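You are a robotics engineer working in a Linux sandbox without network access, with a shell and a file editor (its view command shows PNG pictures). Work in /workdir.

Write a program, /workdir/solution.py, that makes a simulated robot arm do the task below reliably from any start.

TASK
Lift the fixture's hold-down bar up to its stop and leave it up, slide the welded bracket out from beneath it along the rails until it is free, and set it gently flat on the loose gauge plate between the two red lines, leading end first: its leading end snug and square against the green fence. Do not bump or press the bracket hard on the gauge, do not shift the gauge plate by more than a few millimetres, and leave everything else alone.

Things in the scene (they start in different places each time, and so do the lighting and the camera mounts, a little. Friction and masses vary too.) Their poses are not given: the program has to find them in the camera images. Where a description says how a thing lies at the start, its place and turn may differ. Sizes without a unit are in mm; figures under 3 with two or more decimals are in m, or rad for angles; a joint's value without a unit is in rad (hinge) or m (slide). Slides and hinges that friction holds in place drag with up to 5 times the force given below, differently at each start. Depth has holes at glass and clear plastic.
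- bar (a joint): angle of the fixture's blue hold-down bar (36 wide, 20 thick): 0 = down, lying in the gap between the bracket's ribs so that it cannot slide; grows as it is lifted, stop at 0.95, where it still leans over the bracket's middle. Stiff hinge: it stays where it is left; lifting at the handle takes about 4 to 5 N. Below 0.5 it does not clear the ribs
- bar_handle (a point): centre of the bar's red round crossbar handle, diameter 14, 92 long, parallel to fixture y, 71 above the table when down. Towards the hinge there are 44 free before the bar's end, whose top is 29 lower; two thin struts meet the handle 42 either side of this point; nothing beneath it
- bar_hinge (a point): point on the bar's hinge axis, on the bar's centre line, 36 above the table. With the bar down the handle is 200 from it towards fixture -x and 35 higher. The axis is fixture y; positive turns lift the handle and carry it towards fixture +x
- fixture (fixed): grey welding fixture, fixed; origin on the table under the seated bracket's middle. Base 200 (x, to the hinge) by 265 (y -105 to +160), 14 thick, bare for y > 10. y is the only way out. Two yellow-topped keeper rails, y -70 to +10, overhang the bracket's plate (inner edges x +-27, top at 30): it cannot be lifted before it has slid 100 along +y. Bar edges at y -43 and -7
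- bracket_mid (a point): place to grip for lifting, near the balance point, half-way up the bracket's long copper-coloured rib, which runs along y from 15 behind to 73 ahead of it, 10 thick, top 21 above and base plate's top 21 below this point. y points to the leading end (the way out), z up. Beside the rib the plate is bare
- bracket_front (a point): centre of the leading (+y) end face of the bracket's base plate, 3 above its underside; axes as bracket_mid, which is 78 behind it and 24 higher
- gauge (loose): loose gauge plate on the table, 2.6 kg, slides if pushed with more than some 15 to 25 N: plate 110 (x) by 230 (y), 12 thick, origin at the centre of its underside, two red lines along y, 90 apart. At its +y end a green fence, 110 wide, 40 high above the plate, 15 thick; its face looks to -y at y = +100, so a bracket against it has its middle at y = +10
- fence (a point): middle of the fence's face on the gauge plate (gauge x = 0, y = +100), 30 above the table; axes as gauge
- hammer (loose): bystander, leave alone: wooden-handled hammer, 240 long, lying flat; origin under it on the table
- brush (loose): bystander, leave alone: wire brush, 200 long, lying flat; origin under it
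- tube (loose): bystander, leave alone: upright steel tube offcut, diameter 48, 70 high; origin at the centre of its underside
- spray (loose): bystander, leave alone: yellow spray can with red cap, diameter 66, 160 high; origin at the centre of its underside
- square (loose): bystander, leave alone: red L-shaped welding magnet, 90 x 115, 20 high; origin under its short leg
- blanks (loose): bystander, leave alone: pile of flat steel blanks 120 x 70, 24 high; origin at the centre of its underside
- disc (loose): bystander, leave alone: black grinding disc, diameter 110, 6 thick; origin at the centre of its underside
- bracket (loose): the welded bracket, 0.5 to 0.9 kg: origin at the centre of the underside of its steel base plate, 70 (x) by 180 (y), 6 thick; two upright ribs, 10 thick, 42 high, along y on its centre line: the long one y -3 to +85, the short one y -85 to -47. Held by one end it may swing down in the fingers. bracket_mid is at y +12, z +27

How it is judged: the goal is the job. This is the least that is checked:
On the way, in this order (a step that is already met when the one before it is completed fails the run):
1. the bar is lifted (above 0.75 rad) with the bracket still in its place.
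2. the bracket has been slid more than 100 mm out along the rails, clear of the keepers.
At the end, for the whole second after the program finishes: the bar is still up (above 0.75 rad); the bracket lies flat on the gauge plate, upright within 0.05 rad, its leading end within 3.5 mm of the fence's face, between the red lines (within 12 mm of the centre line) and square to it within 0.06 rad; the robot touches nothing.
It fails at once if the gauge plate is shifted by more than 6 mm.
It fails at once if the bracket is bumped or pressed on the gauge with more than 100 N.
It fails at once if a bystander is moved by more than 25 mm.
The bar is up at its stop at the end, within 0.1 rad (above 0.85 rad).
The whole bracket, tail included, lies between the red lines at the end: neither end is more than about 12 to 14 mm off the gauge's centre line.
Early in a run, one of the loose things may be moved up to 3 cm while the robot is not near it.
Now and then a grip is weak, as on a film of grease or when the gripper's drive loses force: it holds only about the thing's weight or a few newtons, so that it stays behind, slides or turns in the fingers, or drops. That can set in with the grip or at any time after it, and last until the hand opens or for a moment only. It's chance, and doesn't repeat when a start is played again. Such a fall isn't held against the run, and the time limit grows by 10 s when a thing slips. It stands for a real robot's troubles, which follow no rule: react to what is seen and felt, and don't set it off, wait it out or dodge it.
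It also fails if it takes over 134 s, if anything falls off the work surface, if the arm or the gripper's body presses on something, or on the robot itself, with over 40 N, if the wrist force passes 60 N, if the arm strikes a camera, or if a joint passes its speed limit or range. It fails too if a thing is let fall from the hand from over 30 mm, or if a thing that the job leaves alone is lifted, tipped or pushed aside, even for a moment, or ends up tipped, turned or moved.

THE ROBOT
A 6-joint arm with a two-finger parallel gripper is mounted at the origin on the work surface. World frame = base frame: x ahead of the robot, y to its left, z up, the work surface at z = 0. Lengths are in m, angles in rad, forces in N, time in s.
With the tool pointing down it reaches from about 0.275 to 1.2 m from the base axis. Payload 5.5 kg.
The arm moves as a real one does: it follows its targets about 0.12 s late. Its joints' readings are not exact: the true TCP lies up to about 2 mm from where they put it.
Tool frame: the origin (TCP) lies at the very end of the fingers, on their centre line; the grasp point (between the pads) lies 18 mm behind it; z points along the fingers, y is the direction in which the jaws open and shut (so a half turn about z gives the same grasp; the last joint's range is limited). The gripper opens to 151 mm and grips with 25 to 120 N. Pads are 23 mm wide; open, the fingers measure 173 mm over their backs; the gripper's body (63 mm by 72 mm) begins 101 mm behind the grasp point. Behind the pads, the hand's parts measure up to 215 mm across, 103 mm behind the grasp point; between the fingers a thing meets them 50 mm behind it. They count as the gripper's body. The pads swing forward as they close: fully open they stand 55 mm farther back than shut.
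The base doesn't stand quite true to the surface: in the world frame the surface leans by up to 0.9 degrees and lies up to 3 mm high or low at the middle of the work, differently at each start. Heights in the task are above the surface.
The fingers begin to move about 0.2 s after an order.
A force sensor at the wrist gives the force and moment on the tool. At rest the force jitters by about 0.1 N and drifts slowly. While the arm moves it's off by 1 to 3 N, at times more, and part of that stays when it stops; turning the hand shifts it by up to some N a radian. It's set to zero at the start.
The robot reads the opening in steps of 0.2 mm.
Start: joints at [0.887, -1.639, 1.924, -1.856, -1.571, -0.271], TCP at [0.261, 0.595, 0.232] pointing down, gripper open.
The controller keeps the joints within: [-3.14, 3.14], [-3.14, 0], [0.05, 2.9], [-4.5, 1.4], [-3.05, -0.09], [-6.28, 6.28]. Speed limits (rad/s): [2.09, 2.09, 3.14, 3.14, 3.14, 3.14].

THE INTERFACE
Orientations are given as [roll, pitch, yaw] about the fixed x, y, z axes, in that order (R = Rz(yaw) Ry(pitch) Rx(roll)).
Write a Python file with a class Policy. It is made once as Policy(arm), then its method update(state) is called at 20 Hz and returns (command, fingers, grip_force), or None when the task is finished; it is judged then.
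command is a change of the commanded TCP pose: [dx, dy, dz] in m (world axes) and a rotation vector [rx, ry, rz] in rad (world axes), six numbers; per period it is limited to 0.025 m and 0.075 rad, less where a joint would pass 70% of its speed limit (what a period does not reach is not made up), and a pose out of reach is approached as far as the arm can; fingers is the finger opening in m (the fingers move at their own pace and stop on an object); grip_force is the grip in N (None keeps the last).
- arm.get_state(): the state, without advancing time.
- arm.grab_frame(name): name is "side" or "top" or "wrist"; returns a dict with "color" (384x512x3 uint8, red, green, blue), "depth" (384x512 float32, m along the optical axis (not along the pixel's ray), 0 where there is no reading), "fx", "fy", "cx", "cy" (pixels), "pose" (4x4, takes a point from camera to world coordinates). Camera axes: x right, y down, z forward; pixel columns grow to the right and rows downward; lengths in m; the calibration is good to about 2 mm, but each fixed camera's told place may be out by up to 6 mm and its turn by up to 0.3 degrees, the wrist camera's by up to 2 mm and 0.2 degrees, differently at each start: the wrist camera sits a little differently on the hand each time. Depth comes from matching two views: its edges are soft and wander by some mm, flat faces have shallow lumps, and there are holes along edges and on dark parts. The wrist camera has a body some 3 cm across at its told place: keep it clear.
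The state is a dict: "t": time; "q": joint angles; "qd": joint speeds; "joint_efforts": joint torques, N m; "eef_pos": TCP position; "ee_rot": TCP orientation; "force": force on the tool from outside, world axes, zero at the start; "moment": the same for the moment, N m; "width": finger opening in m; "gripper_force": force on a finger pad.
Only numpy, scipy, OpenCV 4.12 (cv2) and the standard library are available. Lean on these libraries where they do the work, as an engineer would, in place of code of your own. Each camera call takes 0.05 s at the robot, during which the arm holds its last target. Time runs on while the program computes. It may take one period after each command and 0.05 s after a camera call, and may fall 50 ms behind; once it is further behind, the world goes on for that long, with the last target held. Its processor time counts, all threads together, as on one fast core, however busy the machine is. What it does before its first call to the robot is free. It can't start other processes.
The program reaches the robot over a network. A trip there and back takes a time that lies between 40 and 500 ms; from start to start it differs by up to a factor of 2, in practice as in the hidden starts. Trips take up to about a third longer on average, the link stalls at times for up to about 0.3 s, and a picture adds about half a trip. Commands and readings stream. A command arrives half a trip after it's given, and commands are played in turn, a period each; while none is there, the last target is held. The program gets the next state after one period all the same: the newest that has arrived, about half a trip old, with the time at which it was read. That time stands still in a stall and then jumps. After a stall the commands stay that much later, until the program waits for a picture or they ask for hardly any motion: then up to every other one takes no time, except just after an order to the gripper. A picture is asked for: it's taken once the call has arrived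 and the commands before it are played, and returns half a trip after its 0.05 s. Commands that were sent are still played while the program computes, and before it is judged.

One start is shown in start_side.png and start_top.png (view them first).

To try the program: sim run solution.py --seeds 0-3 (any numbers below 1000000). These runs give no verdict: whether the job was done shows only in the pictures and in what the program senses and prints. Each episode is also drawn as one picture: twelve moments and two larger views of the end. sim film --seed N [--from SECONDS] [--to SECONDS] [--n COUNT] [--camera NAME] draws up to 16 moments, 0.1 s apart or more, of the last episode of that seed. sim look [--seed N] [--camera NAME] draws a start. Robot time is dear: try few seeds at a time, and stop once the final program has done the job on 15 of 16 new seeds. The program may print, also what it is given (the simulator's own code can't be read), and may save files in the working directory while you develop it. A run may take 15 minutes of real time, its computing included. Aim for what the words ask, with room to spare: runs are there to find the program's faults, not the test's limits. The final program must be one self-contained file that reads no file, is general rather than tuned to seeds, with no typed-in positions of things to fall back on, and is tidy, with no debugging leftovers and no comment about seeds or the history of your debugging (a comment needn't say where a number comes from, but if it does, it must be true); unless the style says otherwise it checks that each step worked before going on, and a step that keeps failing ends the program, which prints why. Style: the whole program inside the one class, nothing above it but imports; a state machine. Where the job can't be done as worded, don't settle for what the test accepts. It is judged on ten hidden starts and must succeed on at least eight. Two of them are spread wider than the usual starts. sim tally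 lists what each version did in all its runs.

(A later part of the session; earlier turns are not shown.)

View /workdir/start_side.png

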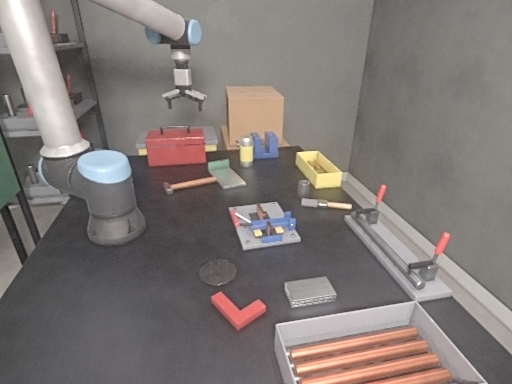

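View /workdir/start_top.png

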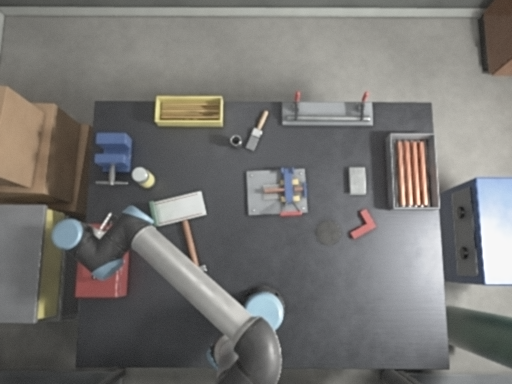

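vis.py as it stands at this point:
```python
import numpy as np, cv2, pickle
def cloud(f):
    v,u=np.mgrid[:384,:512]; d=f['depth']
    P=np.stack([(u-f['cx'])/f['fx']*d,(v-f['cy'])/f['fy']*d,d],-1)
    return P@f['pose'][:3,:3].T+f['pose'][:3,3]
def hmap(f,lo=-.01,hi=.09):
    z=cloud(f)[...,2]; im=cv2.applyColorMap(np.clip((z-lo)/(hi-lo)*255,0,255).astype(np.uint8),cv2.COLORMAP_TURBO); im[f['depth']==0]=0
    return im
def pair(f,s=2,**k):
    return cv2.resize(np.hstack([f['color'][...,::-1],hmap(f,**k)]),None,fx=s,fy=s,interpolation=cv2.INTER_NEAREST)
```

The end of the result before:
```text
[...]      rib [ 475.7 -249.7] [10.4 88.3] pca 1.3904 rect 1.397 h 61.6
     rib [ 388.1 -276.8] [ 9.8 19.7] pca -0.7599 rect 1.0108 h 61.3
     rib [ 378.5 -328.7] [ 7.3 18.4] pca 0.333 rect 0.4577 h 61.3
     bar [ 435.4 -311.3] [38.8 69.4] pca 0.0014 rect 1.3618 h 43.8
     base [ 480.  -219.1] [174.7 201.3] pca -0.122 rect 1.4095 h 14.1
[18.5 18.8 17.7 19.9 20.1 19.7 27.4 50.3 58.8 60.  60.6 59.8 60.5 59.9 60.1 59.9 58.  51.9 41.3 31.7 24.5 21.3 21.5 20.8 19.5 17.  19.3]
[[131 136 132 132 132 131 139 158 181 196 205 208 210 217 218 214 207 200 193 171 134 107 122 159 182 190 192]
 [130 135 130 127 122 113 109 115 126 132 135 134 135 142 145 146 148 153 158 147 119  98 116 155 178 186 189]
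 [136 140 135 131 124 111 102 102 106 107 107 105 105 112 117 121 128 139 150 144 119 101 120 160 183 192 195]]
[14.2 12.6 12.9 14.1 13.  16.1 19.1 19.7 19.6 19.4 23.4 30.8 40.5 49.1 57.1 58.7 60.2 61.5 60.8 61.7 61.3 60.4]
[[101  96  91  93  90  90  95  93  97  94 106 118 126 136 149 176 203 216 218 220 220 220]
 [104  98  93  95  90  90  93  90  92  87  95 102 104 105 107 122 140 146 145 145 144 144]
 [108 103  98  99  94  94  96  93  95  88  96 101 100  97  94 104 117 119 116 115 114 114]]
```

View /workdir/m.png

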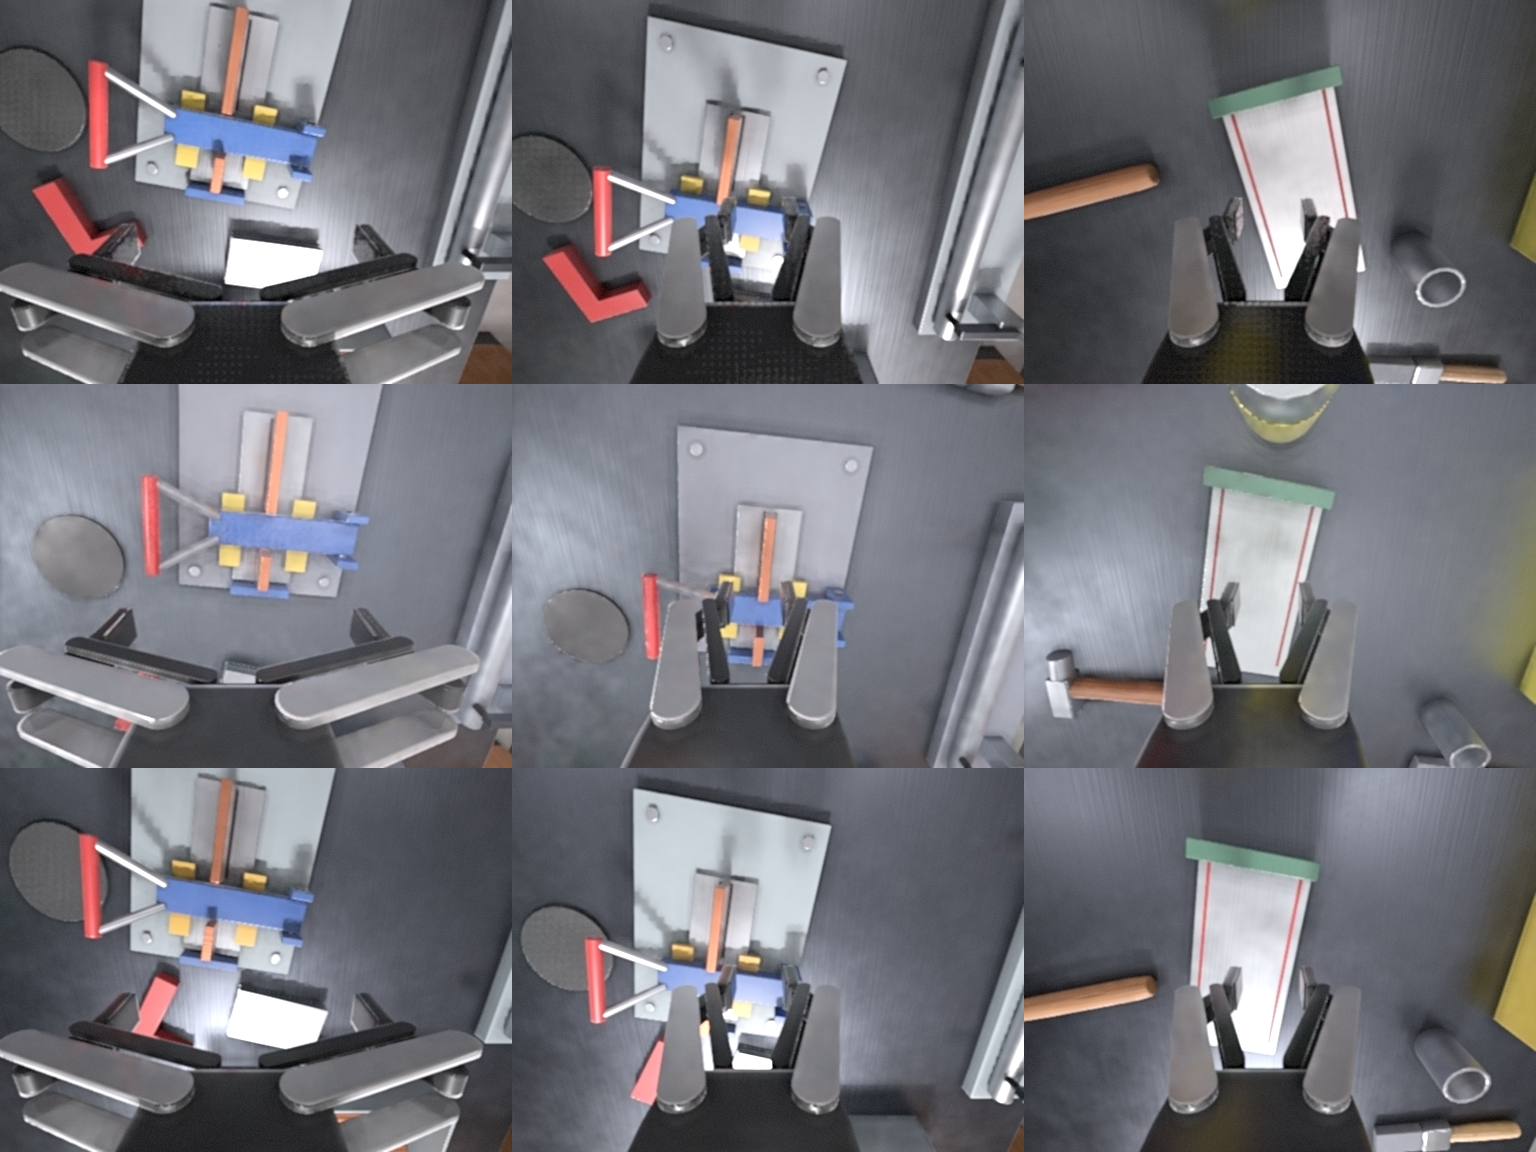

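```bash
cd /workdir; cat > solution.py <<'E'
import cv2
import numpy as np
from scipy.optimize import least_squares
from scipy.spatial.transform import Rotation


class Policy:
    """Lifts the hold-down bar, slides the bracket out and seats it on the gauge.

    A state machine: each state is a generator that yields one command per period
    and returns the name of the next state. Poses are 4x4 matrices, lengths in m.
    """

    PERIOD = 0.05

    # Top faces of each thing in its own frame: (x0, x1, y0, y1, height).
    FIXTURE = ((-.100, .100, -.105, .160, .014),)
    GAUGE = ((-.055, .055, -.115, .115, .012), (-.055, .055, .100, .115, .052))
    BRACKET = ((-.035, .035, -.090, .090, .006), (-.005, .005, -.003, .085, .048),
               (-.005, .005, -.085, -.047, .048))

    # Looks from above: the same boxes followed by a rough Lab colour (a, b).
    FIXTURE_LOOK = ((-.100, .100, -.105, .160, .014, 0, 0),
                    (-.035, .035, -.090, .090, .020, 0, 0),
                    (-.005, .005, -.085, .085, .055, 15, 15),
                    (-.066, .100, -.043, -.007, .043, 5, -25),
                    (-.117, -.103, -.071, .021, .070, 30, 15))
    GAUGE_LOOK = ((-.055, .055, -.115, .115, .012, 0, 0),
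                  (-.055, .055, .100, .115, .052, -25, 10))

    HINGE = np.array([.090, -.025, .036])
    HANDLE_REACH = np.hypot(.200, .035)
    HANDLE_RISE = np.arctan2(.035, .200)
    HANDLE_RADIUS = .007
    BAR_STOP = .95
    PAD_DEPTH = .018
    RIB_THICKNESS = .010

    # Hand pointing down, jaws along a thing's x, camera towards its +y.
    HAND = np.array([[0., 1, 0, 0], [1, 0, 0, 0], [0, 0, -1, 0], [0, 0, 0, 1]])
    PULL_GRIP = (0, .071, .013)     # TCP on the bracket, clear of the raised handle
    LIFT_GRIP = (0, .008, .013)     # TCP on the bracket, by the balance point
    FREE_AT = .105                  # bracket's travel beyond which it can be lifted
    SLIDE_TO = .118
    SEAT_Y = .010                   # bracket's middle on the gauge when snug
    OPENING = .038
    CARRY_CLEARANCE = .040

    MAX_VISITS = {"find_bracket": 14}
    DEFAULT_VISITS = 5

    def __init__(self, arm):
        self.arm = arm
        self.state = arm.get_state()
        self.target = self.tool_pose()
        self.fingers = self.OPENING
        self.grip_force = 40.
        self.plane = None
        self.fixture = self.gauge = self.bracket = self.in_hand = None
        self.bar_angle = 0.
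        self.overhead = None
        self.reason = ""
        self.visits = {}
        self.phase = "survey"
        self.running = self.survey()

    def update(self, state):
        self.state = state
        while self.running is not None:
            try:
                return next(self.running), self.fingers, self.grip_force
            except StopIteration as end:
                self.enter(end.value)
        return None

    def enter(self, phase):
        self.phase, self.running = phase, None
        self.visits[phase] = self.visits.get(phase, 0) + 1
        if phase == "done":
            print("Done: the bar is up and the bracket is seated against the fence.")
        elif self.visits[phase] > self.MAX_VISITS.get(phase, self.DEFAULT_VISITS):
            print(f"Giving up at '{phase}': {self.reason}.")
        else:
            self.running = getattr(self, phase)()

    def retry(self, phase, reason):
        self.reason = reason
        print(f"{self.state['t']:.1f} s, {self.phase}: {reason}")
        return phase

    # ------------------------------------------------------------------ states

    def survey(self):
        """Find the fixture roughly in the overhead picture."""
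        view = yield from self.look("top", rest=1)
        self.fixture = self.search(view, self.FIXTURE_LOOK)
        if self.fixture is None:
            return self.retry("survey", "the fixture is not in the overhead picture")
        return "find_fixture"

    def find_fixture(self):
        """Measure the fixture and the bar's angle with the wrist camera."""
        self.fingers = .10
        above = self.hand_at(self.fixture, (-.03, -.02, .17))
        yield from self.move(self.raised(above, .06), .35)
        yield from self.move(above)
        view = yield from self.look()
        fixture = self.fit_on_table(view, self.FIXTURE, self.fixture)
        angle = None if fixture is None else self.measure_bar(view, fixture)
        if angle is None:
            return self.retry("survey", "the fixture and its handle were not recognised")
        self.fixture, self.bar_angle = fixture, angle
        return "grip_handle"

    def grip_handle(self):
        self.fingers = self.OPENING
        grip = self.handle_grip(self.bar_angle)
        yield from self.move(self.raised(grip, .045))
        yield from self.move(grip, .08)
        if not (yield from self.grasp(2 * self.HANDLE_RADIUS, 50.)):
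            return self.retry("check_bar", "the fingers missed the handle")
        return "lift_bar"

    def lift_bar(self):
        """Swing the handle along its arc, then feel for the stop."""
        offset = self.target @ np.linalg.inv(self.handle_grip(self.bar_angle))
        start, end = self.bar_angle, max(self.bar_angle, self.BAR_STOP - .02)
        for share in self.profile((end - start) * self.HANDLE_REACH, .07):
            self.bar_angle = start + share * (end - start)
            yield self.step(offset @ self.handle_grip(self.bar_angle))
            if not self.holding(2 * self.HANDLE_RADIUS):
                return self.retry("check_bar", "the handle slipped out of the fingers")
            if np.linalg.norm(self.load()) > 45:
                return self.retry("check_bar", "the bar resists")
        yield from self.settle()
        turn = end + self.HANDLE_RISE
        onward = self.fixture[:3, :3] @ [np.sin(turn), 0, np.cos(turn)]
        yield from self.feel(onward, .009, 12., .0015)
        return "check_bar"

    def check_bar(self):
        """Let go of the handle and see where the bar stands."""
        yield from self.release()
        yield from self.move(self.hand_at(self.fixture, (self.handle_point(self.bar_angle)[0], -.045,
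                             self.local(self.fixture, self.target[:3, 3])[2] + .05)))
        view = yield from self.look()
        angle = self.measure_bar(view, self.fixture)
        if angle is None:
            yield from self.move(self.hand_at(self.fixture, (-.04, -.07, .26)))
            angle = self.measure_bar((yield from self.look()), self.fixture)
        if angle is None:
            return self.retry("check_bar", "the handle is not in sight")
        self.bar_angle = angle
        if angle < self.BAR_STOP - .035:
            return self.retry("grip_handle", f"the bar stands at only {angle:.2f} rad")
        self.bracket = self.fixture @ self.pose((0, 0, .014))
        yield from self.move(self.hand_at(self.fixture, (0, .085, .255)))
        return "find_bracket"

    def find_bracket(self):
        """Measure the bracket where it lies and decide what it needs next."""
        spot = self.local(self.fixture, self.bracket[:3, 3])
        by_bar = abs(spot[0]) < .15 and spot[1] < .10
        ahead = .085 - spot[1] if by_bar else -.02
        yield from self.move(self.hand_at(self.level(self.bracket), (0, ahead, .10)))
        view = yield from self.look()
        bracket = self.fit_bracket(view, self.bracket)
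        if bracket is None:
            return self.retry("seek_bracket", "the bracket is not where it was expected")
        self.bracket = bracket
        spot = self.local(self.fixture, bracket[:3, 3])
        if abs(spot[0]) < .02 and spot[1] < self.FREE_AT:
            return "slide_out"
        if self.gauge is not None and np.linalg.norm(bracket[:2, 3] - self.gauge[:2, 3]) < .05:
            gauge = self.fit_on_table(view, self.GAUGE, self.gauge)
            if gauge is None:
                return self.retry("find_bracket", "the gauge was not recognised")
            self.gauge = gauge
            if self.is_seated():
                return "done"
            return self.retry("pick", "the bracket is not yet snug and square")
        return "pick"

    def seek_bracket(self):
        """Look for a lost bracket from higher up."""
        yield from self.move(self.raised(self.target, max(0, .26 - self.target[2, 3])))
        self.fingers = .12
        for ahead in (-.06, -.20, .08):
            yield from self.move(self.hand_at(self.level(self.bracket), (0, ahead, .26)))
            bracket = self.fit_bracket((yield from self.look()), self.bracket)
            if bracket is not None:
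                self.bracket, self.fingers = bracket, self.OPENING
                return "find_bracket"
        return self.retry("seek_bracket", "no upright bracket is in sight")

    def slide_out(self):
        """Pull the bracket along the rails by the front of its long rib."""
        travel = self.local(self.fixture, self.bracket[:3, 3])
        seat = self.fixture @ self.pose((travel[0], travel[1], .014))
        grip = self.hand_at(seat, self.PULL_GRIP)
        yield from self.move(self.raised(grip, .05))
        yield from self.move(grip, .08)
        if (yield from self.grasp(self.RIB_THICKNESS, 40.)):
            pull = self.fixture[:3, 1] * (self.SLIDE_TO - travel[1])
            if (yield from self.move(self.shifted(self.target, pull), .06, 35., self.RIB_THICKNESS)):
                self.bracket = self.shifted(seat, pull)
                self.reason = "the bracket does not come free of the keepers"
            else:
                self.retry("find_bracket", "the bracket jammed or slipped on the rails")
        else:
            self.retry("find_bracket", "the fingers missed the rib")
        yield from self.release()
        yield from self.move(self.raised(self.target, .05))
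        return "find_bracket"

    def pick(self):
        """Find the gauge and the way to it, then grip the bracket by its balance point."""
        if self.overhead is None:
            view = yield from self.look("top", rest=1)
            self.gauge = self.search(view, self.GAUGE_LOOK)
            if self.gauge is None:
                return self.retry("pick", "the gauge is not in the overhead picture")
            self.overhead = view
        grip = self.hand_at(self.bracket, self.LIFT_GRIP)
        yield from self.move(grip @ self.pose((0, 0, -.05)))
        yield from self.move(grip, .08)
        if not (yield from self.grasp(self.RIB_THICKNESS, 40.)):
            return self.retry("let_go", "the fingers missed the rib")
        self.in_hand = np.linalg.inv(self.target) @ self.bracket
        return "carry"

    def carry(self):
        """Lift, check the hold, and bring the bracket over the gauge, short of the fence."""
        start = self.target
        yield from self.move(self.raised(start, .015), .05)
        held = self.measure_hold((yield from self.look()))
        if held is None or self.has_slipped(held):
            yield from self.move(self.raised(start, .002), .03, 15.)
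            return self.retry("let_go", "the bracket did not come up with the hand")
        self.in_hand = held
        goal = self.gauge @ self.pose((0, self.SEAT_Y - .035, 0))
        height = self.highest_between(self.bracket, goal) + self.CARRY_CLEARANCE
        for place, speed in ((self.level(self.bracket), .15), (goal, .22)):
            over = self.hand_for(place @ self.pose((0, 0, height)))
            if not (yield from self.move(over, speed, None, self.RIB_THICKNESS)):
                return "dropped"
        return "align"

    def align(self):
        """Bring the bracket down in stages, measuring it and the gauge in the same picture."""
        for gap, clearance in ((.010, .010), (.003, .0025)):
            view = yield from self.look()
            held = self.measure_hold(view)
            if held is None:
                return "dropped"
            gauge = self.fit_on_table(view, self.GAUGE, self.gauge)
            if gauge is None:
                return self.retry("align", "the gauge was not recognised")
            slipped = self.has_slipped(held)
            self.gauge, self.in_hand = gauge, held
            if slipped:
                return self.retry("set_down", "the bracket has moved in the fingers")
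            hover = self.hand_for(gauge @ self.pose((0, self.SEAT_Y - gap, .012 + clearance)))
            if not (yield from self.move(hover, .05, None, self.RIB_THICKNESS)):
                return "dropped"
        return "seat"

    def seat(self):
        """Feel forward to the fence, then down to the plate."""
        yield from self.settle()
        yield from self.feel(self.gauge[:3, 1], .007, 3., .001)
        yield from self.feel(-self.gauge[:3, 2], .006, 6., .001)
        self.bracket = self.target @ self.in_hand
        return "let_go"

    def set_down(self):
        """Lay a badly held bracket on the gauge, short of the fence, for a fresh grip."""
        yield from self.hold(1)
        return "let_go"

    def dropped(self):
        self.bracket = self.level(self.tool_pose() @ self.in_hand)
        self.fingers = self.OPENING
        yield from self.move(self.raised(self.target, .06))
        return self.retry("find_bracket", "the bracket fell out of the fingers")

    def let_go(self):
        yield from self.release()
        yield from self.move(self.target @ self.pose((0, 0, -.05)))
        return "find_bracket"

    # ------------------------------------------------------------------ checks

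    def holding(self, thickness):
        return abs(self.state["width"] - thickness) < .004

    def has_slipped(self, held):
        change = np.linalg.inv(self.in_hand) @ held
        return (np.linalg.norm(change[:3, 3]) > .007
                or Rotation.from_matrix(change[:3, :3]).magnitude() > .10)

    def is_seated(self):
        on_gauge = np.linalg.inv(self.gauge) @ self.bracket
        front, tail = (on_gauge @ [0, y, 0, 1] for y in (.09, -.09))
        turn = Rotation.from_matrix(on_gauge[:3, :3]).as_rotvec()
        return (front[1] > .100 - .002 and max(abs(front[0]), abs(tail[0])) < .006
                and np.all(np.abs(turn) < .03) and abs(on_gauge[2, 3] - .012) < .003)

    # ------------------------------------------------------------------ motion

    def step(self, pose):
        """The command that takes the commanded pose to the given one."""
        turn = Rotation.from_matrix(pose[:3, :3] @ self.target[:3, :3].T).as_rotvec()
        command = np.r_[pose[:3, 3] - self.target[:3, 3], turn]
        self.target = pose
        return command

    def hold(self, periods):
        for _ in range(periods):
            yield np.zeros(6)

    def profile(self, length, speed, least=.4):
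        """Shares of the way, period by period, starting and ending at rest."""
        duration = max(1.3 * length / speed, least)
        time = np.linspace(0, 1, int(np.ceil(duration / self.PERIOD)) + 2)[1:-1]
        pace = np.sin(np.minimum(np.minimum(time, 1 - time) / .3, 1) * np.pi / 2)
        return np.cumsum(pace) / pace.sum()

    def move(self, goal, speed=.2, max_load=None, thickness=None):
        """Move straight. Stops and returns False on an overload or a lost grip."""
        start = self.target
        way = goal[:3, 3] - start[:3, 3]
        turn = Rotation.from_matrix(goal[:3, :3] @ start[:3, :3].T).as_rotvec()
        for share in self.profile(np.linalg.norm(way), speed, max(.4, 1.6 * np.linalg.norm(turn))):
            pose = self.shifted(start, share * way)
            pose[:3, :3] = Rotation.from_rotvec(share * turn).as_matrix() @ start[:3, :3]
            yield self.step(pose)
            if max_load is not None and np.linalg.norm(self.load()) > max_load:
                return False
            if thickness is not None and not self.holding(thickness):
                return False
        return True

    def settle(self):
        """Wait until the readings show the arm at rest on its target."""
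        for _ in range(40):
            yield np.zeros(6)
            off = np.linalg.norm(self.state["eef_pos"] - self.target[:3, 3])
            if off < .001 and np.abs(self.state["qd"]).max() < .004:
                return

    def feel(self, direction, reach, threshold, lead):
        """Creep until something pushes back. The target never leads the last reading
        by more than `lead`, which bounds the overshoot whatever the network's delay."""
        forces = []
        for _ in range(3):
            yield np.zeros(6)
            forces.append(self.state["force"])
        rest, origin, gone = np.mean(forces, 0), self.state["eef_pos"], 0.
        for _ in range(300):
            reached = (self.state["eef_pos"] - origin) @ direction
            if (rest - self.state["force"]) @ direction > threshold:
                return True
            if reached > reach:
                break
            advance = np.clip(reached + lead - gone, 0, lead / 8)
            gone += advance
            yield self.step(self.shifted(self.target, advance * direction))
        return False

    def grasp(self, thickness, force):
        """Close the fingers; True if they stop on something of the given thickness."""
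        self.fingers, self.grip_force = 0., force
        yield from self.hold(1)
        self.rest_force = self.state["force"]
        firm = 0
        for _ in range(70):
            yield np.zeros(6)
            firm = firm + 1 if self.state["width"] < thickness + .004 else 0
            if firm > 6:
                break
        return self.holding(thickness)

    def release(self):
        self.fingers = self.OPENING
        for _ in range(60):
            yield np.zeros(6)
            if self.state["width"] > .022:
                return

    def load(self):
        return self.state["force"] - self.rest_force

    # ---------------------------------------------------------------- geometry

    @staticmethod
    def pose(position=(0, 0, 0), turn=(0, 0, 0)):
        pose = np.eye(4)
        pose[:3, :3] = Rotation.from_rotvec(turn).as_matrix()
        pose[:3, 3] = position
        return pose

    @staticmethod
    def local(frame, points):
        return (points - frame[:3, 3]) @ frame[:3, :3]

    @staticmethod
    def upright(origin, forward, up):
        """The frame with z along `up` and y as near `forward` as can be."""
        z = up / np.linalg.norm(up)
        x = np.cross(forward, z)
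        x /= np.linalg.norm(x)
        pose = np.eye(4)
        pose[:3] = np.column_stack([x, np.cross(z, x), z, origin])
        return pose

    def shifted(self, pose, way):
        return self.pose(way) @ pose

    def raised(self, pose, height):
        return self.shifted(pose, (0, 0, height))

    def level(self, pose):
        """The pose laid flat on the table."""
        x, y = pose[:2, 3]
        return self.upright((x, y, self.plane @ [x, y, 1]), pose[:3, 1], np.r_[-self.plane[:2], 1])

    def tool_pose(self):
        return self.pose(self.state["eef_pos"], Rotation.from_euler("xyz", self.state["ee_rot"]).as_rotvec())

    def hand_at(self, frame, point):
        return frame @ self.pose(point) @ self.HAND

    def hand_for(self, bracket):
        return bracket @ np.linalg.inv(self.in_hand)

    def handle_point(self, angle):
        turn = angle + self.HANDLE_RISE
        return self.HINGE + self.HANDLE_REACH * np.array([-np.cos(turn), 0, np.sin(turn)])

    def handle_grip(self, angle):
        return self.hand_at(self.fixture, self.handle_point(angle) - (0, 0, self.PAD_DEPTH))

    # ------------------------------------------------------------------ vision

    def look(self, camera="wrist", rest=6):
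        """Take a picture once the arm has come to rest."""
        yield from self.hold(rest)
        frame = self.arm.grab_frame(camera)
        self.state = self.arm.get_state()
        return self.digest(frame, self.target if camera == "wrist" else None)

    def digest(self, frame, tool):
        """Add world points, a validity mask without the hand, and colours; refit the table."""
        depth = frame["depth"]
        depth = np.where(depth > 0, depth, cv2.medianBlur(depth, 3))
        row, column = np.indices(depth.shape)
        rays = np.dstack([(column - frame["cx"]) / frame["fx"], (row - frame["cy"]) / frame["fy"],
                          np.ones(depth.shape)])
        points = (rays * depth[..., None]) @ frame["pose"][:3, :3].T + frame["pose"][:3, 3]
        valid = depth > 0
        if tool is not None:
            x, y, z = np.moveaxis(self.local(tool, points), -1, 0)
            hand = valid & (np.abs(y) < .12) & (((np.abs(x) < .016) & (z < .002))
                                                | ((np.abs(x) < .05) & (z < -.06)))
            valid &= cv2.dilate(hand.astype(np.uint8), np.ones((7, 7))) == 0
        plane = self.fit_table(points[valid][::11])
        if tool is not None or self.plane is None:
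            self.plane = plane
        chroma = cv2.cvtColor(frame["color"], cv2.COLOR_RGB2LAB)[..., 1:].astype(np.float32)
        heights = points[..., 2] - points[..., :2] @ plane[:2] - plane[2]
        chroma -= np.median(chroma[valid & (np.abs(heights) < .005)], 0)
        return dict(frame, depth=depth, points=points, valid=valid, heights=heights, chroma=chroma)

    @staticmethod
    def fit_table(points):
        """The surface as z = a x + b y + c."""
        points = points[np.abs(points[:, 2]) < .03]
        basis, z = np.c_[points[:, :2], np.ones(len(points))], points[:, 2]
        plane = np.array([0, 0, np.percentile(z, 30)])
        for band in (.008, .006, .005, .004, .003, .002, .002):
            near = np.abs(basis @ plane - z) < band
            plane = np.linalg.lstsq(basis[near], z[near], rcond=None)[0]
        return plane

    def search(self, view, boxes):
        """Rough pose of a thing, by matching height and colour over all places and turns."""
        cell, half, margin = .005, 150, .02
        centre = np.array([.55, 0.])
        usable = view["valid"] & (view["heights"] > -.02) & (view["heights"] < .12)
        index = np.round((view["points"][usable][:, :2] - centre) / cell).astype(int) + half
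        values = np.c_[np.clip(view["heights"][usable], 0, .08) * 1000, view["chroma"][usable]]
        inside = np.all((index >= 0) & (index <= 2 * half), 1)
        size = 2 * half + 1
        sums = np.zeros((size, size, 4), np.float32)
        np.add.at(sums, (index[inside, 1], index[inside, 0]), np.c_[values[inside], np.ones(inside.sum())])
        sums = cv2.GaussianBlur(sums, (0, 0), .7)
        chart = sums[..., :3] / np.maximum(sums[..., 3:], .05)

        boxes = np.array(boxes)
        low, high = boxes[:, [0, 2]].min(0) - margin, boxes[:, [1, 3]].max(0) + margin
        x, y = np.meshgrid(*(np.arange(a, b, cell) + cell / 10 for a, b in zip(low, high)))
        template = np.zeros(x.shape + (3,), np.float32)
        for x0, x1, y0, y1, height, a, b in boxes:
            template[(x > x0) & (x < x1) & (y > y0) & (y < y1)] = height * 1000, a, b
        template = cv2.GaussianBlur(template, (0, 0), 1.)

        def match(degrees):
            warp = cv2.getRotationMatrix2D((half, half), float(degrees), 1)
            scores = cv2.matchTemplate(cv2.warpAffine(chart, warp, (size, size)), template,
                                       cv2.TM_CCOEFF_NORMED)
            _, score, _, corner = cv2.minMaxLoc(scores)
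            origin = cv2.invertAffineTransform(warp) @ np.r_[corner - low / cell, 1]
            return score, degrees, *(centre + (origin - half) * cell)

        rough = max(map(match, range(-180, 180, 10)))[1]
        score, degrees, x, y = max(map(match, range(rough - 6, rough + 7, 2)))
        self.note("search", score, degrees, x, y)
        return self.level(self.pose((x, y, 0), (0, 0, np.radians(degrees)))) if score > .5 else None

    @staticmethod
    def outside(box, xy):
        """Signed distance of points from a box's outline, positive outside."""
        x0, x1, y0, y1 = box[:4]
        beyond = np.maximum([x0, y0] - xy, xy - [x1, y1])
        return np.linalg.norm(np.maximum(beyond, 0), axis=-1) + np.minimum(beyond.max(-1), 0)

    def fit_outline(self, view, boxes, pose, gates):
        """Shift and turn a pose in its own plane until the boxes' outlines meet the depth edges."""
        points = self.local(pose, view["points"])
        square = np.ones((3, 3), np.uint8)
        faces = []
        for box in boxes:
            above = points[..., 2] - box[4]
            face = cv2.morphologyEx((view["valid"] & (np.abs(above) < .003)).astype(np.uint8),
                                    cv2.MORPH_OPEN, square) > 0
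            lower = cv2.morphologyEx((view["valid"] & (above < -.003)).astype(np.uint8),
                                     cv2.MORPH_OPEN, square)
            rim = points[face & (cv2.dilate(lower, square) > 0)][:, :2]
            area = points[face][:, :2]
            faces.append((box, rim, area[::max(1, len(area) // 300)]))

        def distances(box, xy, fit):
            c, s = np.cos(fit[2]), np.sin(fit[2])
            return self.outside(box, (xy - fit[:2]) @ [[c, -s], [s, c]])

        fit = np.array([0, 0, 0, .001])         # x, y, turn, and the edges' apparent inset
        for gate in gates:
            near = [(box, rim[np.abs(distances(box, rim, fit)) < gate], area[distances(box, area, fit) < gate])
                    for box, rim, area in faces]
            if sum(len(rim) for _, rim, _ in near) < 60:
                return None

            def residuals(trial):
                parts = [[20 * (trial[3] - .001)]]
                for box, rim, area in near:
                    parts += [distances(box, rim, trial) + trial[3], np.maximum(distances(box, area, trial), 0)]
                return np.concatenate(parts)

            fit = least_squares(residuals, fit, loss="soft_l1", f_scale=gate / 5,
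                                x_scale=(1, 1, 10, 1), max_nfev=10).x
        return pose @ self.pose((fit[0], fit[1], 0), (0, 0, fit[2]))

    def agreement(self, view, boxes, pose):
        """For each box, the shares of its top that the depth picture confirms and refutes."""
        shares = []
        for x0, x1, y0, y1, height in boxes:
            x, y = np.meshgrid(np.linspace(x0 + .003, x1 - .003, 14), np.linspace(y0 + .003, y1 - .003, 24))
            world = np.c_[x.ravel(), y.ravel(), np.full(x.size, height)] @ pose[:3, :3].T + pose[:3, 3]
            seen = self.local(view["pose"], world)
            pixel = np.round(seen[:, :2] / seen[:, 2:] * [view["fx"], view["fy"]] + [view["cx"], view["cy"]])
            inside = np.all((pixel >= 0) & (pixel < view["depth"].shape[::-1]), 1)
            column, row = pixel[inside].astype(int).T
            behind = (view["depth"][row, column] - seen[inside, 2])[view["valid"][row, column]]
            shares.append((np.sum(np.abs(behind) < .004) / x.size, np.sum(behind > .005) / x.size))
        return np.array(shares)

    def fit_on_table(self, view, boxes, guess):
        pose = self.fit_outline(view, boxes, self.level(guess), (.04, .015, .005, .003))
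        if pose is None:
            return None
        confirmed, refuted = self.agreement(view, boxes, pose).T
        self.note("table", confirmed, refuted, pose[:3, 3], np.arctan2(pose[1, 0], pose[0, 0]))
        return pose if confirmed[-1] > .3 and refuted.max() < .15 else None

    def measure_bar(self, view, fixture):
        """The bar's angle, from the handle's points on its arc about the hinge."""
        points = self.local(fixture, view["points"][view["valid"] & (view["chroma"][..., 0] > 8)])
        x, y, z = (points - self.HINGE).T
        angles = np.arctan2(z, -x) - self.HANDLE_RISE
        on_arc = ((np.abs(y) < .036) & (np.abs(np.hypot(x, z) - self.HANDLE_REACH) < .012)
                  & (angles > -.08) & (angles < self.BAR_STOP + .1))
        if on_arc.sum() < 40:
            return None
        points = points[on_arc]

        def residuals(angle):
            return np.linalg.norm((points - self.handle_point(angle[0]))[:, ::2], axis=1) - self.HANDLE_RADIUS

        angle = least_squares(residuals, [np.median(angles[on_arc]) - .02], loss="cauchy", f_scale=.001).x[0]
        self.note("bar", angle, len(points))
        return angle

    def rib_guesses(self, view):
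        """Bracket poses suggested by narrow, tall ridges that are neither green nor blue."""
        heights = np.where(view["valid"], view["heights"], 1).astype(np.float32)
        ridge = cv2.morphologyEx(heights, cv2.MORPH_TOPHAT, np.ones((31, 31), np.uint8)) > .03
        ridge &= view["valid"] & (heights < .2) & (view["chroma"].min(-1) > -3)
        ridge = cv2.morphologyEx(ridge.astype(np.uint8), cv2.MORPH_OPEN, np.ones((3, 3), np.uint8))
        count, labels, stats, _ = cv2.connectedComponentsWithStats(ridge)
        for label in range(1, count):
            if stats[label, cv2.CC_STAT_AREA] < 80:
                continue
            points = view["points"][labels == label]
            middle = np.median(points, 0)
            axis = np.linalg.svd(points - points.mean(0), full_matrices=False)[2][0]
            if not .035 < np.ptp(points @ axis) < .105 or abs(axis[2]) > .8:
                continue
            for forward in (axis, -axis):
                end = middle + forward * np.percentile((points - middle) @ forward, 99)
                up = np.array([0, 0, 1.]) - forward * forward[2]
                yield self.upright(end, forward, up) @ self.pose((0, -.084, -.048))

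    def fit_plate(self, view, pose, band):
        """Tilt and lift a bracket pose onto the bare plate on either side of the ribs."""
        points = self.local(pose, view["points"][::2, ::2][view["valid"][::2, ::2]])
        x, y, z = points.T
        plate = (np.abs(x) > .012) & (np.abs(x) < .031) & (np.abs(y) < .084) & (np.abs(z - .006) < band)
        rib = (np.abs(x) < .003) & (y > 0) & (y < .08) & (np.abs(z - .048) < band)
        if plate.sum() < 40:
            return None
        used = plate | rib
        basis, rise = np.c_[x, y, np.ones(len(x))][used], (z - np.where(rib, .048, .006))[used]
        a, b, c = least_squares(lambda p: basis @ p - rise, np.zeros(3), jac=lambda p: basis,
                                loss="soft_l1", f_scale=.001).x
        return pose @ self.pose((0, 0, c), (np.arctan(b), -np.arctan(a), 0))

    def refine_bracket(self, view, pose):
        """The bracket's pose near a guess and how well the picture bears it out."""
        for band, gates in ((.012, (.012, .005)), (.004, (.004, .003))):
            pose = self.fit_plate(view, pose, band)
            if pose is not None:
                pose = self.fit_outline(view, self.BRACKET, pose, gates)
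            if pose is None:
                return -1, None
        confirmed, refuted = self.agreement(view, self.BRACKET, pose).T
        self.note("  cand", confirmed, refuted, pose[:3, 3])
        if confirmed[0] < .15 or confirmed[1] < .35 or refuted.max() > .2:
            return -1, None
        return confirmed.sum() - 3 * refuted.sum(), pose

    def fit_bracket(self, view, guess):
        view = self.crop(view, guess)
        pose = self.refine_bracket(view, guess)[1]
        if pose is None:
            fits = [self.refine_bracket(view, other) for other in self.rib_guesses(view)]
            pose = max(fits, key=lambda fit: fit[0], default=(-1, None))[1]
        return pose

    def crop(self, view, guess):
        return view

    def measure_hold(self, view):
        """The bracket's pose in the hand, or None if it is not there."""
        if not self.holding(self.RIB_THICKNESS):
            return None
        bracket = self.fit_bracket(view, self.target @ self.in_hand)
        if bracket is None:
            return None
        held = np.linalg.inv(self.target) @ bracket
        self.note("held", held[:3, 3], Rotation.from_matrix(self.HAND[:3, :3] @ held[:3, :3]).as_rotvec())
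        return held

    def highest_between(self, start, goal):
        """Height of the tallest thing that the bracket passes over on its way."""
        view = self.overhead
        heights = cv2.medianBlur(np.where(view["valid"], view["heights"], 0).astype(np.float32), 3)
        below_arm = view["valid"] & (heights < .2)
        points, heights = view["points"][below_arm], heights[below_arm]
        clear = (self.outside(self.FIXTURE[0], self.local(self.fixture, points)[:, :2]) > .03) \
            & (self.outside(self.GAUGE[0], self.local(self.gauge, points)[:, :2]) > .02) & (heights > .014)
        points, heights = points[clear], heights[clear]
        swept = np.zeros(len(points), bool)
        for share in np.linspace(0, 1, 12):
            blend = (1 - share) * start + share * goal
            place = self.upright(blend[:3, 3], blend[:3, 1], goal[:3, 2])
            swept |= self.outside(self.BRACKET[0], self.local(place, points)[:, :2]) < .025
        self.note("highest", heights[swept].max(initial=.014))
        return heights[swept].max(initial=.014)

    def note(self, *args):
        pass
E
cat > devtail.py <<'E'


import pickle, time
Base=Policy
class Policy(Base):
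    def __init__(s,arm):
        s.log=[];s.frames=[];s.lines=[];s.id=None
        np.set_printoptions(precision=4,suppress=True,linewidth=200)
        super().__init__(arm)
    def note(s,*a):
        print('   ',*[round(float(x),4) if isinstance(x,(float,np.floating)) else x for x in a])
    def enter(s,p):
        print('%.1f -> %s'%(s.state['t'],p)); super().enter(p)
    def digest(s,f,tool):
        if s.id is None: s.id=int(abs(f['pose'][0,3])*1e6); print('ID',s.id)
        s.frames.append(dict(f=f,tool=tool,t=s.state['t'],phase=s.phase,fixture=s.fixture,gauge=s.gauge,bracket=s.bracket,in_hand=s.in_hand,width=s.state['width']))
        return super().digest(f,tool)
    def update(s,st):
        try: r=super().update(st)
        except Exception:
            s.dump(); raise
        s.log.append((st,s.target[:3,3].copy(),s.phase,s.fingers))
        if r is None: s.dump()
        return r
    def dump(s):
        pickle.dump((s.log,s.frames),open('/workdir/d/r_%d.pkl'%s.id,'wb'))
E
cat > t1.py <<'E'
from vis import *
import time
from solution import Policy
np.set_printoptions(precision=4,suppress=True,linewidth=200)
class P(Policy):
    def __init__(s): s.plane=None
    def note(s,*a): print('   ',*a)
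from scipy.optimize import least_squares
for n in ('178053','184908','166169'):
    log,fr=pickle.load(open(f'd/p1_{n}.pkl','rb'));p=P()
    t=time.time();v=p.digest(fr['top'],None);print('dig',time.time()-t)
    fx=p.search(v,p.FIXTURE_LOOK);g=p.search(v,p.GAUGE_LOOK);print(time.time()-t)
    TC=np.array([[0.0011,-0.9366,-0.3505,0.0953],[1,0.0011,0.0003,0.0065],[0,-0.3505,0.9366,-0.2213],[0,0,0,1]])
    for k in ('g0','g1','g2','f0','f1','f2'):
        tool=fr[k]['pose']@np.linalg.inv(TC);v=p.digest(fr[k],tool);t=time.time()
        if k[0]=='g': p.fit_on_table(v,p.GAUGE,g)
        else:
            F=p.fit_on_table(v,p.FIXTURE,fx);a=p.measure_bar(v,F)
            q=p.local(F,v['points'][v['valid']&(v['chroma'][...,0]>8)]);q=q[(abs(q[:,0]+.11)<.015)&(q[:,2]>.065)&(abs(q[:,1]+.025)<.035)]
            c=least_squares(lambda c:np.linalg.norm(q[:,::2]-c,axis=1)-.007,[-.11,.07],loss='cauchy',f_scale=.001).x
            b=p.fit_bracket(v,F@p.pose((0,0,.014)));print('  handle',c,p.handle_point(a),'br',None if b is None else (p.local(F,b[:3,3]),(F[:3,:3].T@b[:3,:3])[[2,2,1],[1,0,0]]))
        x,y,z=p.local(tool,v['points'][v['depth']>0]).T
        m=(abs(x)<.016)&(z<0)&(z>-.035)&(abs(y)<.06)
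        if m.sum()>10: print('   fingers',(np.mean(y[m&(y>0)])+np.mean(y[m&(y<0)]))/2,(np.percentile(y[m&(y>0)],20)+np.percentile(y[m&(y<0)],80))/2,np.median(x[m]))
        print(k,time.time()-t)
E
OMP_NUM_THREADS=1 python3 t1.py
```

```text
dig 0.1396470069885254
    search 0.8649111986160278 -10 0.5682288705934122 -0.28245655998204144
    search 0.8496991395950317 14 0.5768461414649227 0.2643469021729693
1.511254072189331
    table [0.9077 1.    ] [0.006 0.   ] [0.5664 0.2572 0.0025] 0.25461579413470753
g0 0.03499460220336914
    table [0.7887 1.    ] [0. 0.] [0.5664 0.2575 0.0024] 0.25057276773592085
   fingers 0.0006936139942084908 0.0004012331752088049 0.009560361867257965
g1 0.03391718864440918
    table [0.622 1.   ] [0. 0.] [0.5661 0.2579 0.0025] 0.25082447232979405
   fingers 0.0008920008518635905 0.0006501007279517135 0.008804812623832427
g2 0.03476524353027344
    table [0.6042] [0.] [ 0.5578 -0.2839 -0.0017] -0.19549651115913094
    bar 0.024000249775963576 732
      cand [0.5417 1.     0.994 ] [0. 0. 0.] [ 0.5595 -0.283   0.0124]
  handle [-0.1106  0.0761] [-0.1091 -0.025   0.0758] br (array([0.0014, 0.0012, 0.0141]), array([-0.0032,  0.0002,  0.0062]))
f0 0.061986684799194336
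    table [0.4107] [0.] [ 0.5584 -0.2838 -0.0019] -0.19195224247257503
    bar 0.023844027725945266 1457
      cand [0.5446 1.     1.    ] [0. 0. 0.] [ 0.5595 -0.2829  0.0121]
  handle [-0.1112  0.0763] [-0.1091 -0.025   0.0758] br (array([0.0009, 0.0012, 0.0139]), array([-0.0001, -0.0006,  0.0061]))
f1 0.06445980072021484
    table [0.5714] [0.] [ 0.5581 -0.2839 -0.0017] -0.19326619851754817
    bar 0.023508297560182655 1064
      cand [0.4554 0.8631 0.    ] [0. 0. 0.] [ 0.5593 -0.2828  0.0124]
  handle [-0.1106  0.0761] [-0.1091 -0.025   0.0757] br (array([0.0008, 0.0014, 0.014 ]), array([-0.0015,  0.0007,  0.0034]))
   fingers 0.0005163646210638341 0.0006799141575023916 0.009998876790954826
f2 0.06347393989562988
dig 0.02142047882080078
    search 0.8452368378639221 -4 0.555099988317916 -0.17077174859782018
    search 0.8106725215911865 -14 0.46609356155896936 0.3661757905544023
1.3858370780944824
    table [0.9137 1.    ] [0.003 0.   ] [ 0.4666  0.3453 -0.0018] -0.18379169883688495
g0 0.0382695198059082
    table [0.8095 1.    ] [0.003 0.   ] [ 0.4665  0.3454 -0.0019] -0.18683353291749058
   fingers -0.001766859061595941 -0.0014645284259636737 0.00987609246439122
g1 0.03366994857788086
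    table [0.6696 1.    ] [0.003 0.   ] [ 0.466   0.346  -0.0018] -0.1904121627302564
   fingers -0.0013310264594452847 -0.0014524212884660503 0.009836360707523218
g2 0.032978057861328125
    table [0.628] [0.] [ 0.5529 -0.185  -0.0025] -0.0929308509377421
    bar 0.0036475436725484367 649
      cand [0.5506 0.997  1.    ] [0.    0.003 0.   ] [ 0.5539 -0.1847  0.0114]
  handle [-0.1116  0.072 ] [-0.1099 -0.025   0.0717] br (array([0.0007, 0.0003, 0.0139]), array([-0.0018,  0.0001,  0.0021]))
f0 0.06281495094299316
    table [0.4613] [0.] [ 0.5529 -0.1844 -0.0027] -0.0947153389344207
    bar 0.005024706441634845 1208
      cand [0.5655 1.     1.    ] [0. 0. 0.] [ 0.5535 -0.1845  0.0113]
  handle [-0.1118  0.0723] [-0.1098 -0.025   0.072 ] br (array([ 0.0004, -0.0001,  0.014 ]), array([-0.0018,  0.0014,  0.0021]))
f1 0.06047964096069336
    table [0.5149] [0.] [ 0.5528 -0.1849 -0.0025] -0.09508802741147208
    bar 0.004548379604945846 889
      cand [0.494 1.    1.   ] [0. 0. 0.] [ 0.5538 -0.1844  0.0114]
  handle [-0.1119  0.0722] [-0.1098 -0.025   0.0719] br (array([0.0007, 0.0006, 0.0139]), array([-0.0008,  0.    ,  0.0069]))
   fingers -0.0009329345070747657 -0.0015110105968415468 0.009979148544353802
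f2 0.06768059730529785
dig 0.013039827346801758
    search 0.8452354669570923 -8 0.48052056378721647 -0.29318357379558935
    search 0.8295654058456421 -8 0.5373674683173388 0.2693796932645193
1.3586809635162354
    table [0.9077 1.    ] [0.006 0.   ] [ 0.5207  0.2646 -0.0016] -0.17205164916546428
g0 0.029013633728027344
    table [0.8065 1.    ] [0.003 0.   ] [ 0.5202  0.2645 -0.0015] -0.17516513869381803
   fingers 0.0006970040634929914 0.0005359052736535006 0.008715645292484154
g1 0.032238006591796875
    table [0.6607 1.    ] [0. 0.] [ 0.5199  0.2649 -0.0014] -0.17616858095556429
   fingers 0.0006978279685775756 0.000512007027155207 0.008931700019913712
g2 0.03104877471923828
    table [0.6101] [0.] [ 0.4689 -0.2909 -0.0074] -0.16504151837646236
    bar 0.010623330377845424 660
      cand [0.5 1.  1. ] [0. 0. 0.] [ 0.4695 -0.2901  0.0066]
  handle [-0.1121  0.0736] [-0.1096 -0.025   0.0731] br (array([0.0005, 0.0011, 0.014 ]), array([-0.0012,  0.0003, -0.0032]))
f0 0.05917644500732422
    table [0.4196] [0.] [ 0.4685 -0.2905 -0.0073] -0.16624645070681393
    bar 0.010348267421992963 1365
      cand [0.5238 1.     1.    ] [0. 0. 0.] [ 0.469  -0.2899  0.0067]
  handle [-0.1116  0.0736] [-0.1096 -0.025   0.0731] br (array([0.0004, 0.0008, 0.014 ]), array([-0.0012, -0.0022, -0.0059]))
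f1 0.06001114845275879
    table [0.5804] [0.] [ 0.468  -0.2908 -0.0073] -0.16592196122669683
    bar 0.011401076397547663 999
      cand [0.3958 1.     0.003 ] [0. 0. 0.] [ 0.4688 -0.2896  0.0067]
  handle [-0.1115  0.0738] [-0.1096 -0.025   0.0733] br (array([0.0006, 0.0015, 0.014 ]), array([-0.0002, -0.0013, -0.009 ]))
   fingers 0.0009602875793620538 0.0002237181319004345 0.009084011506475415
f2 0.06588435173034668
```

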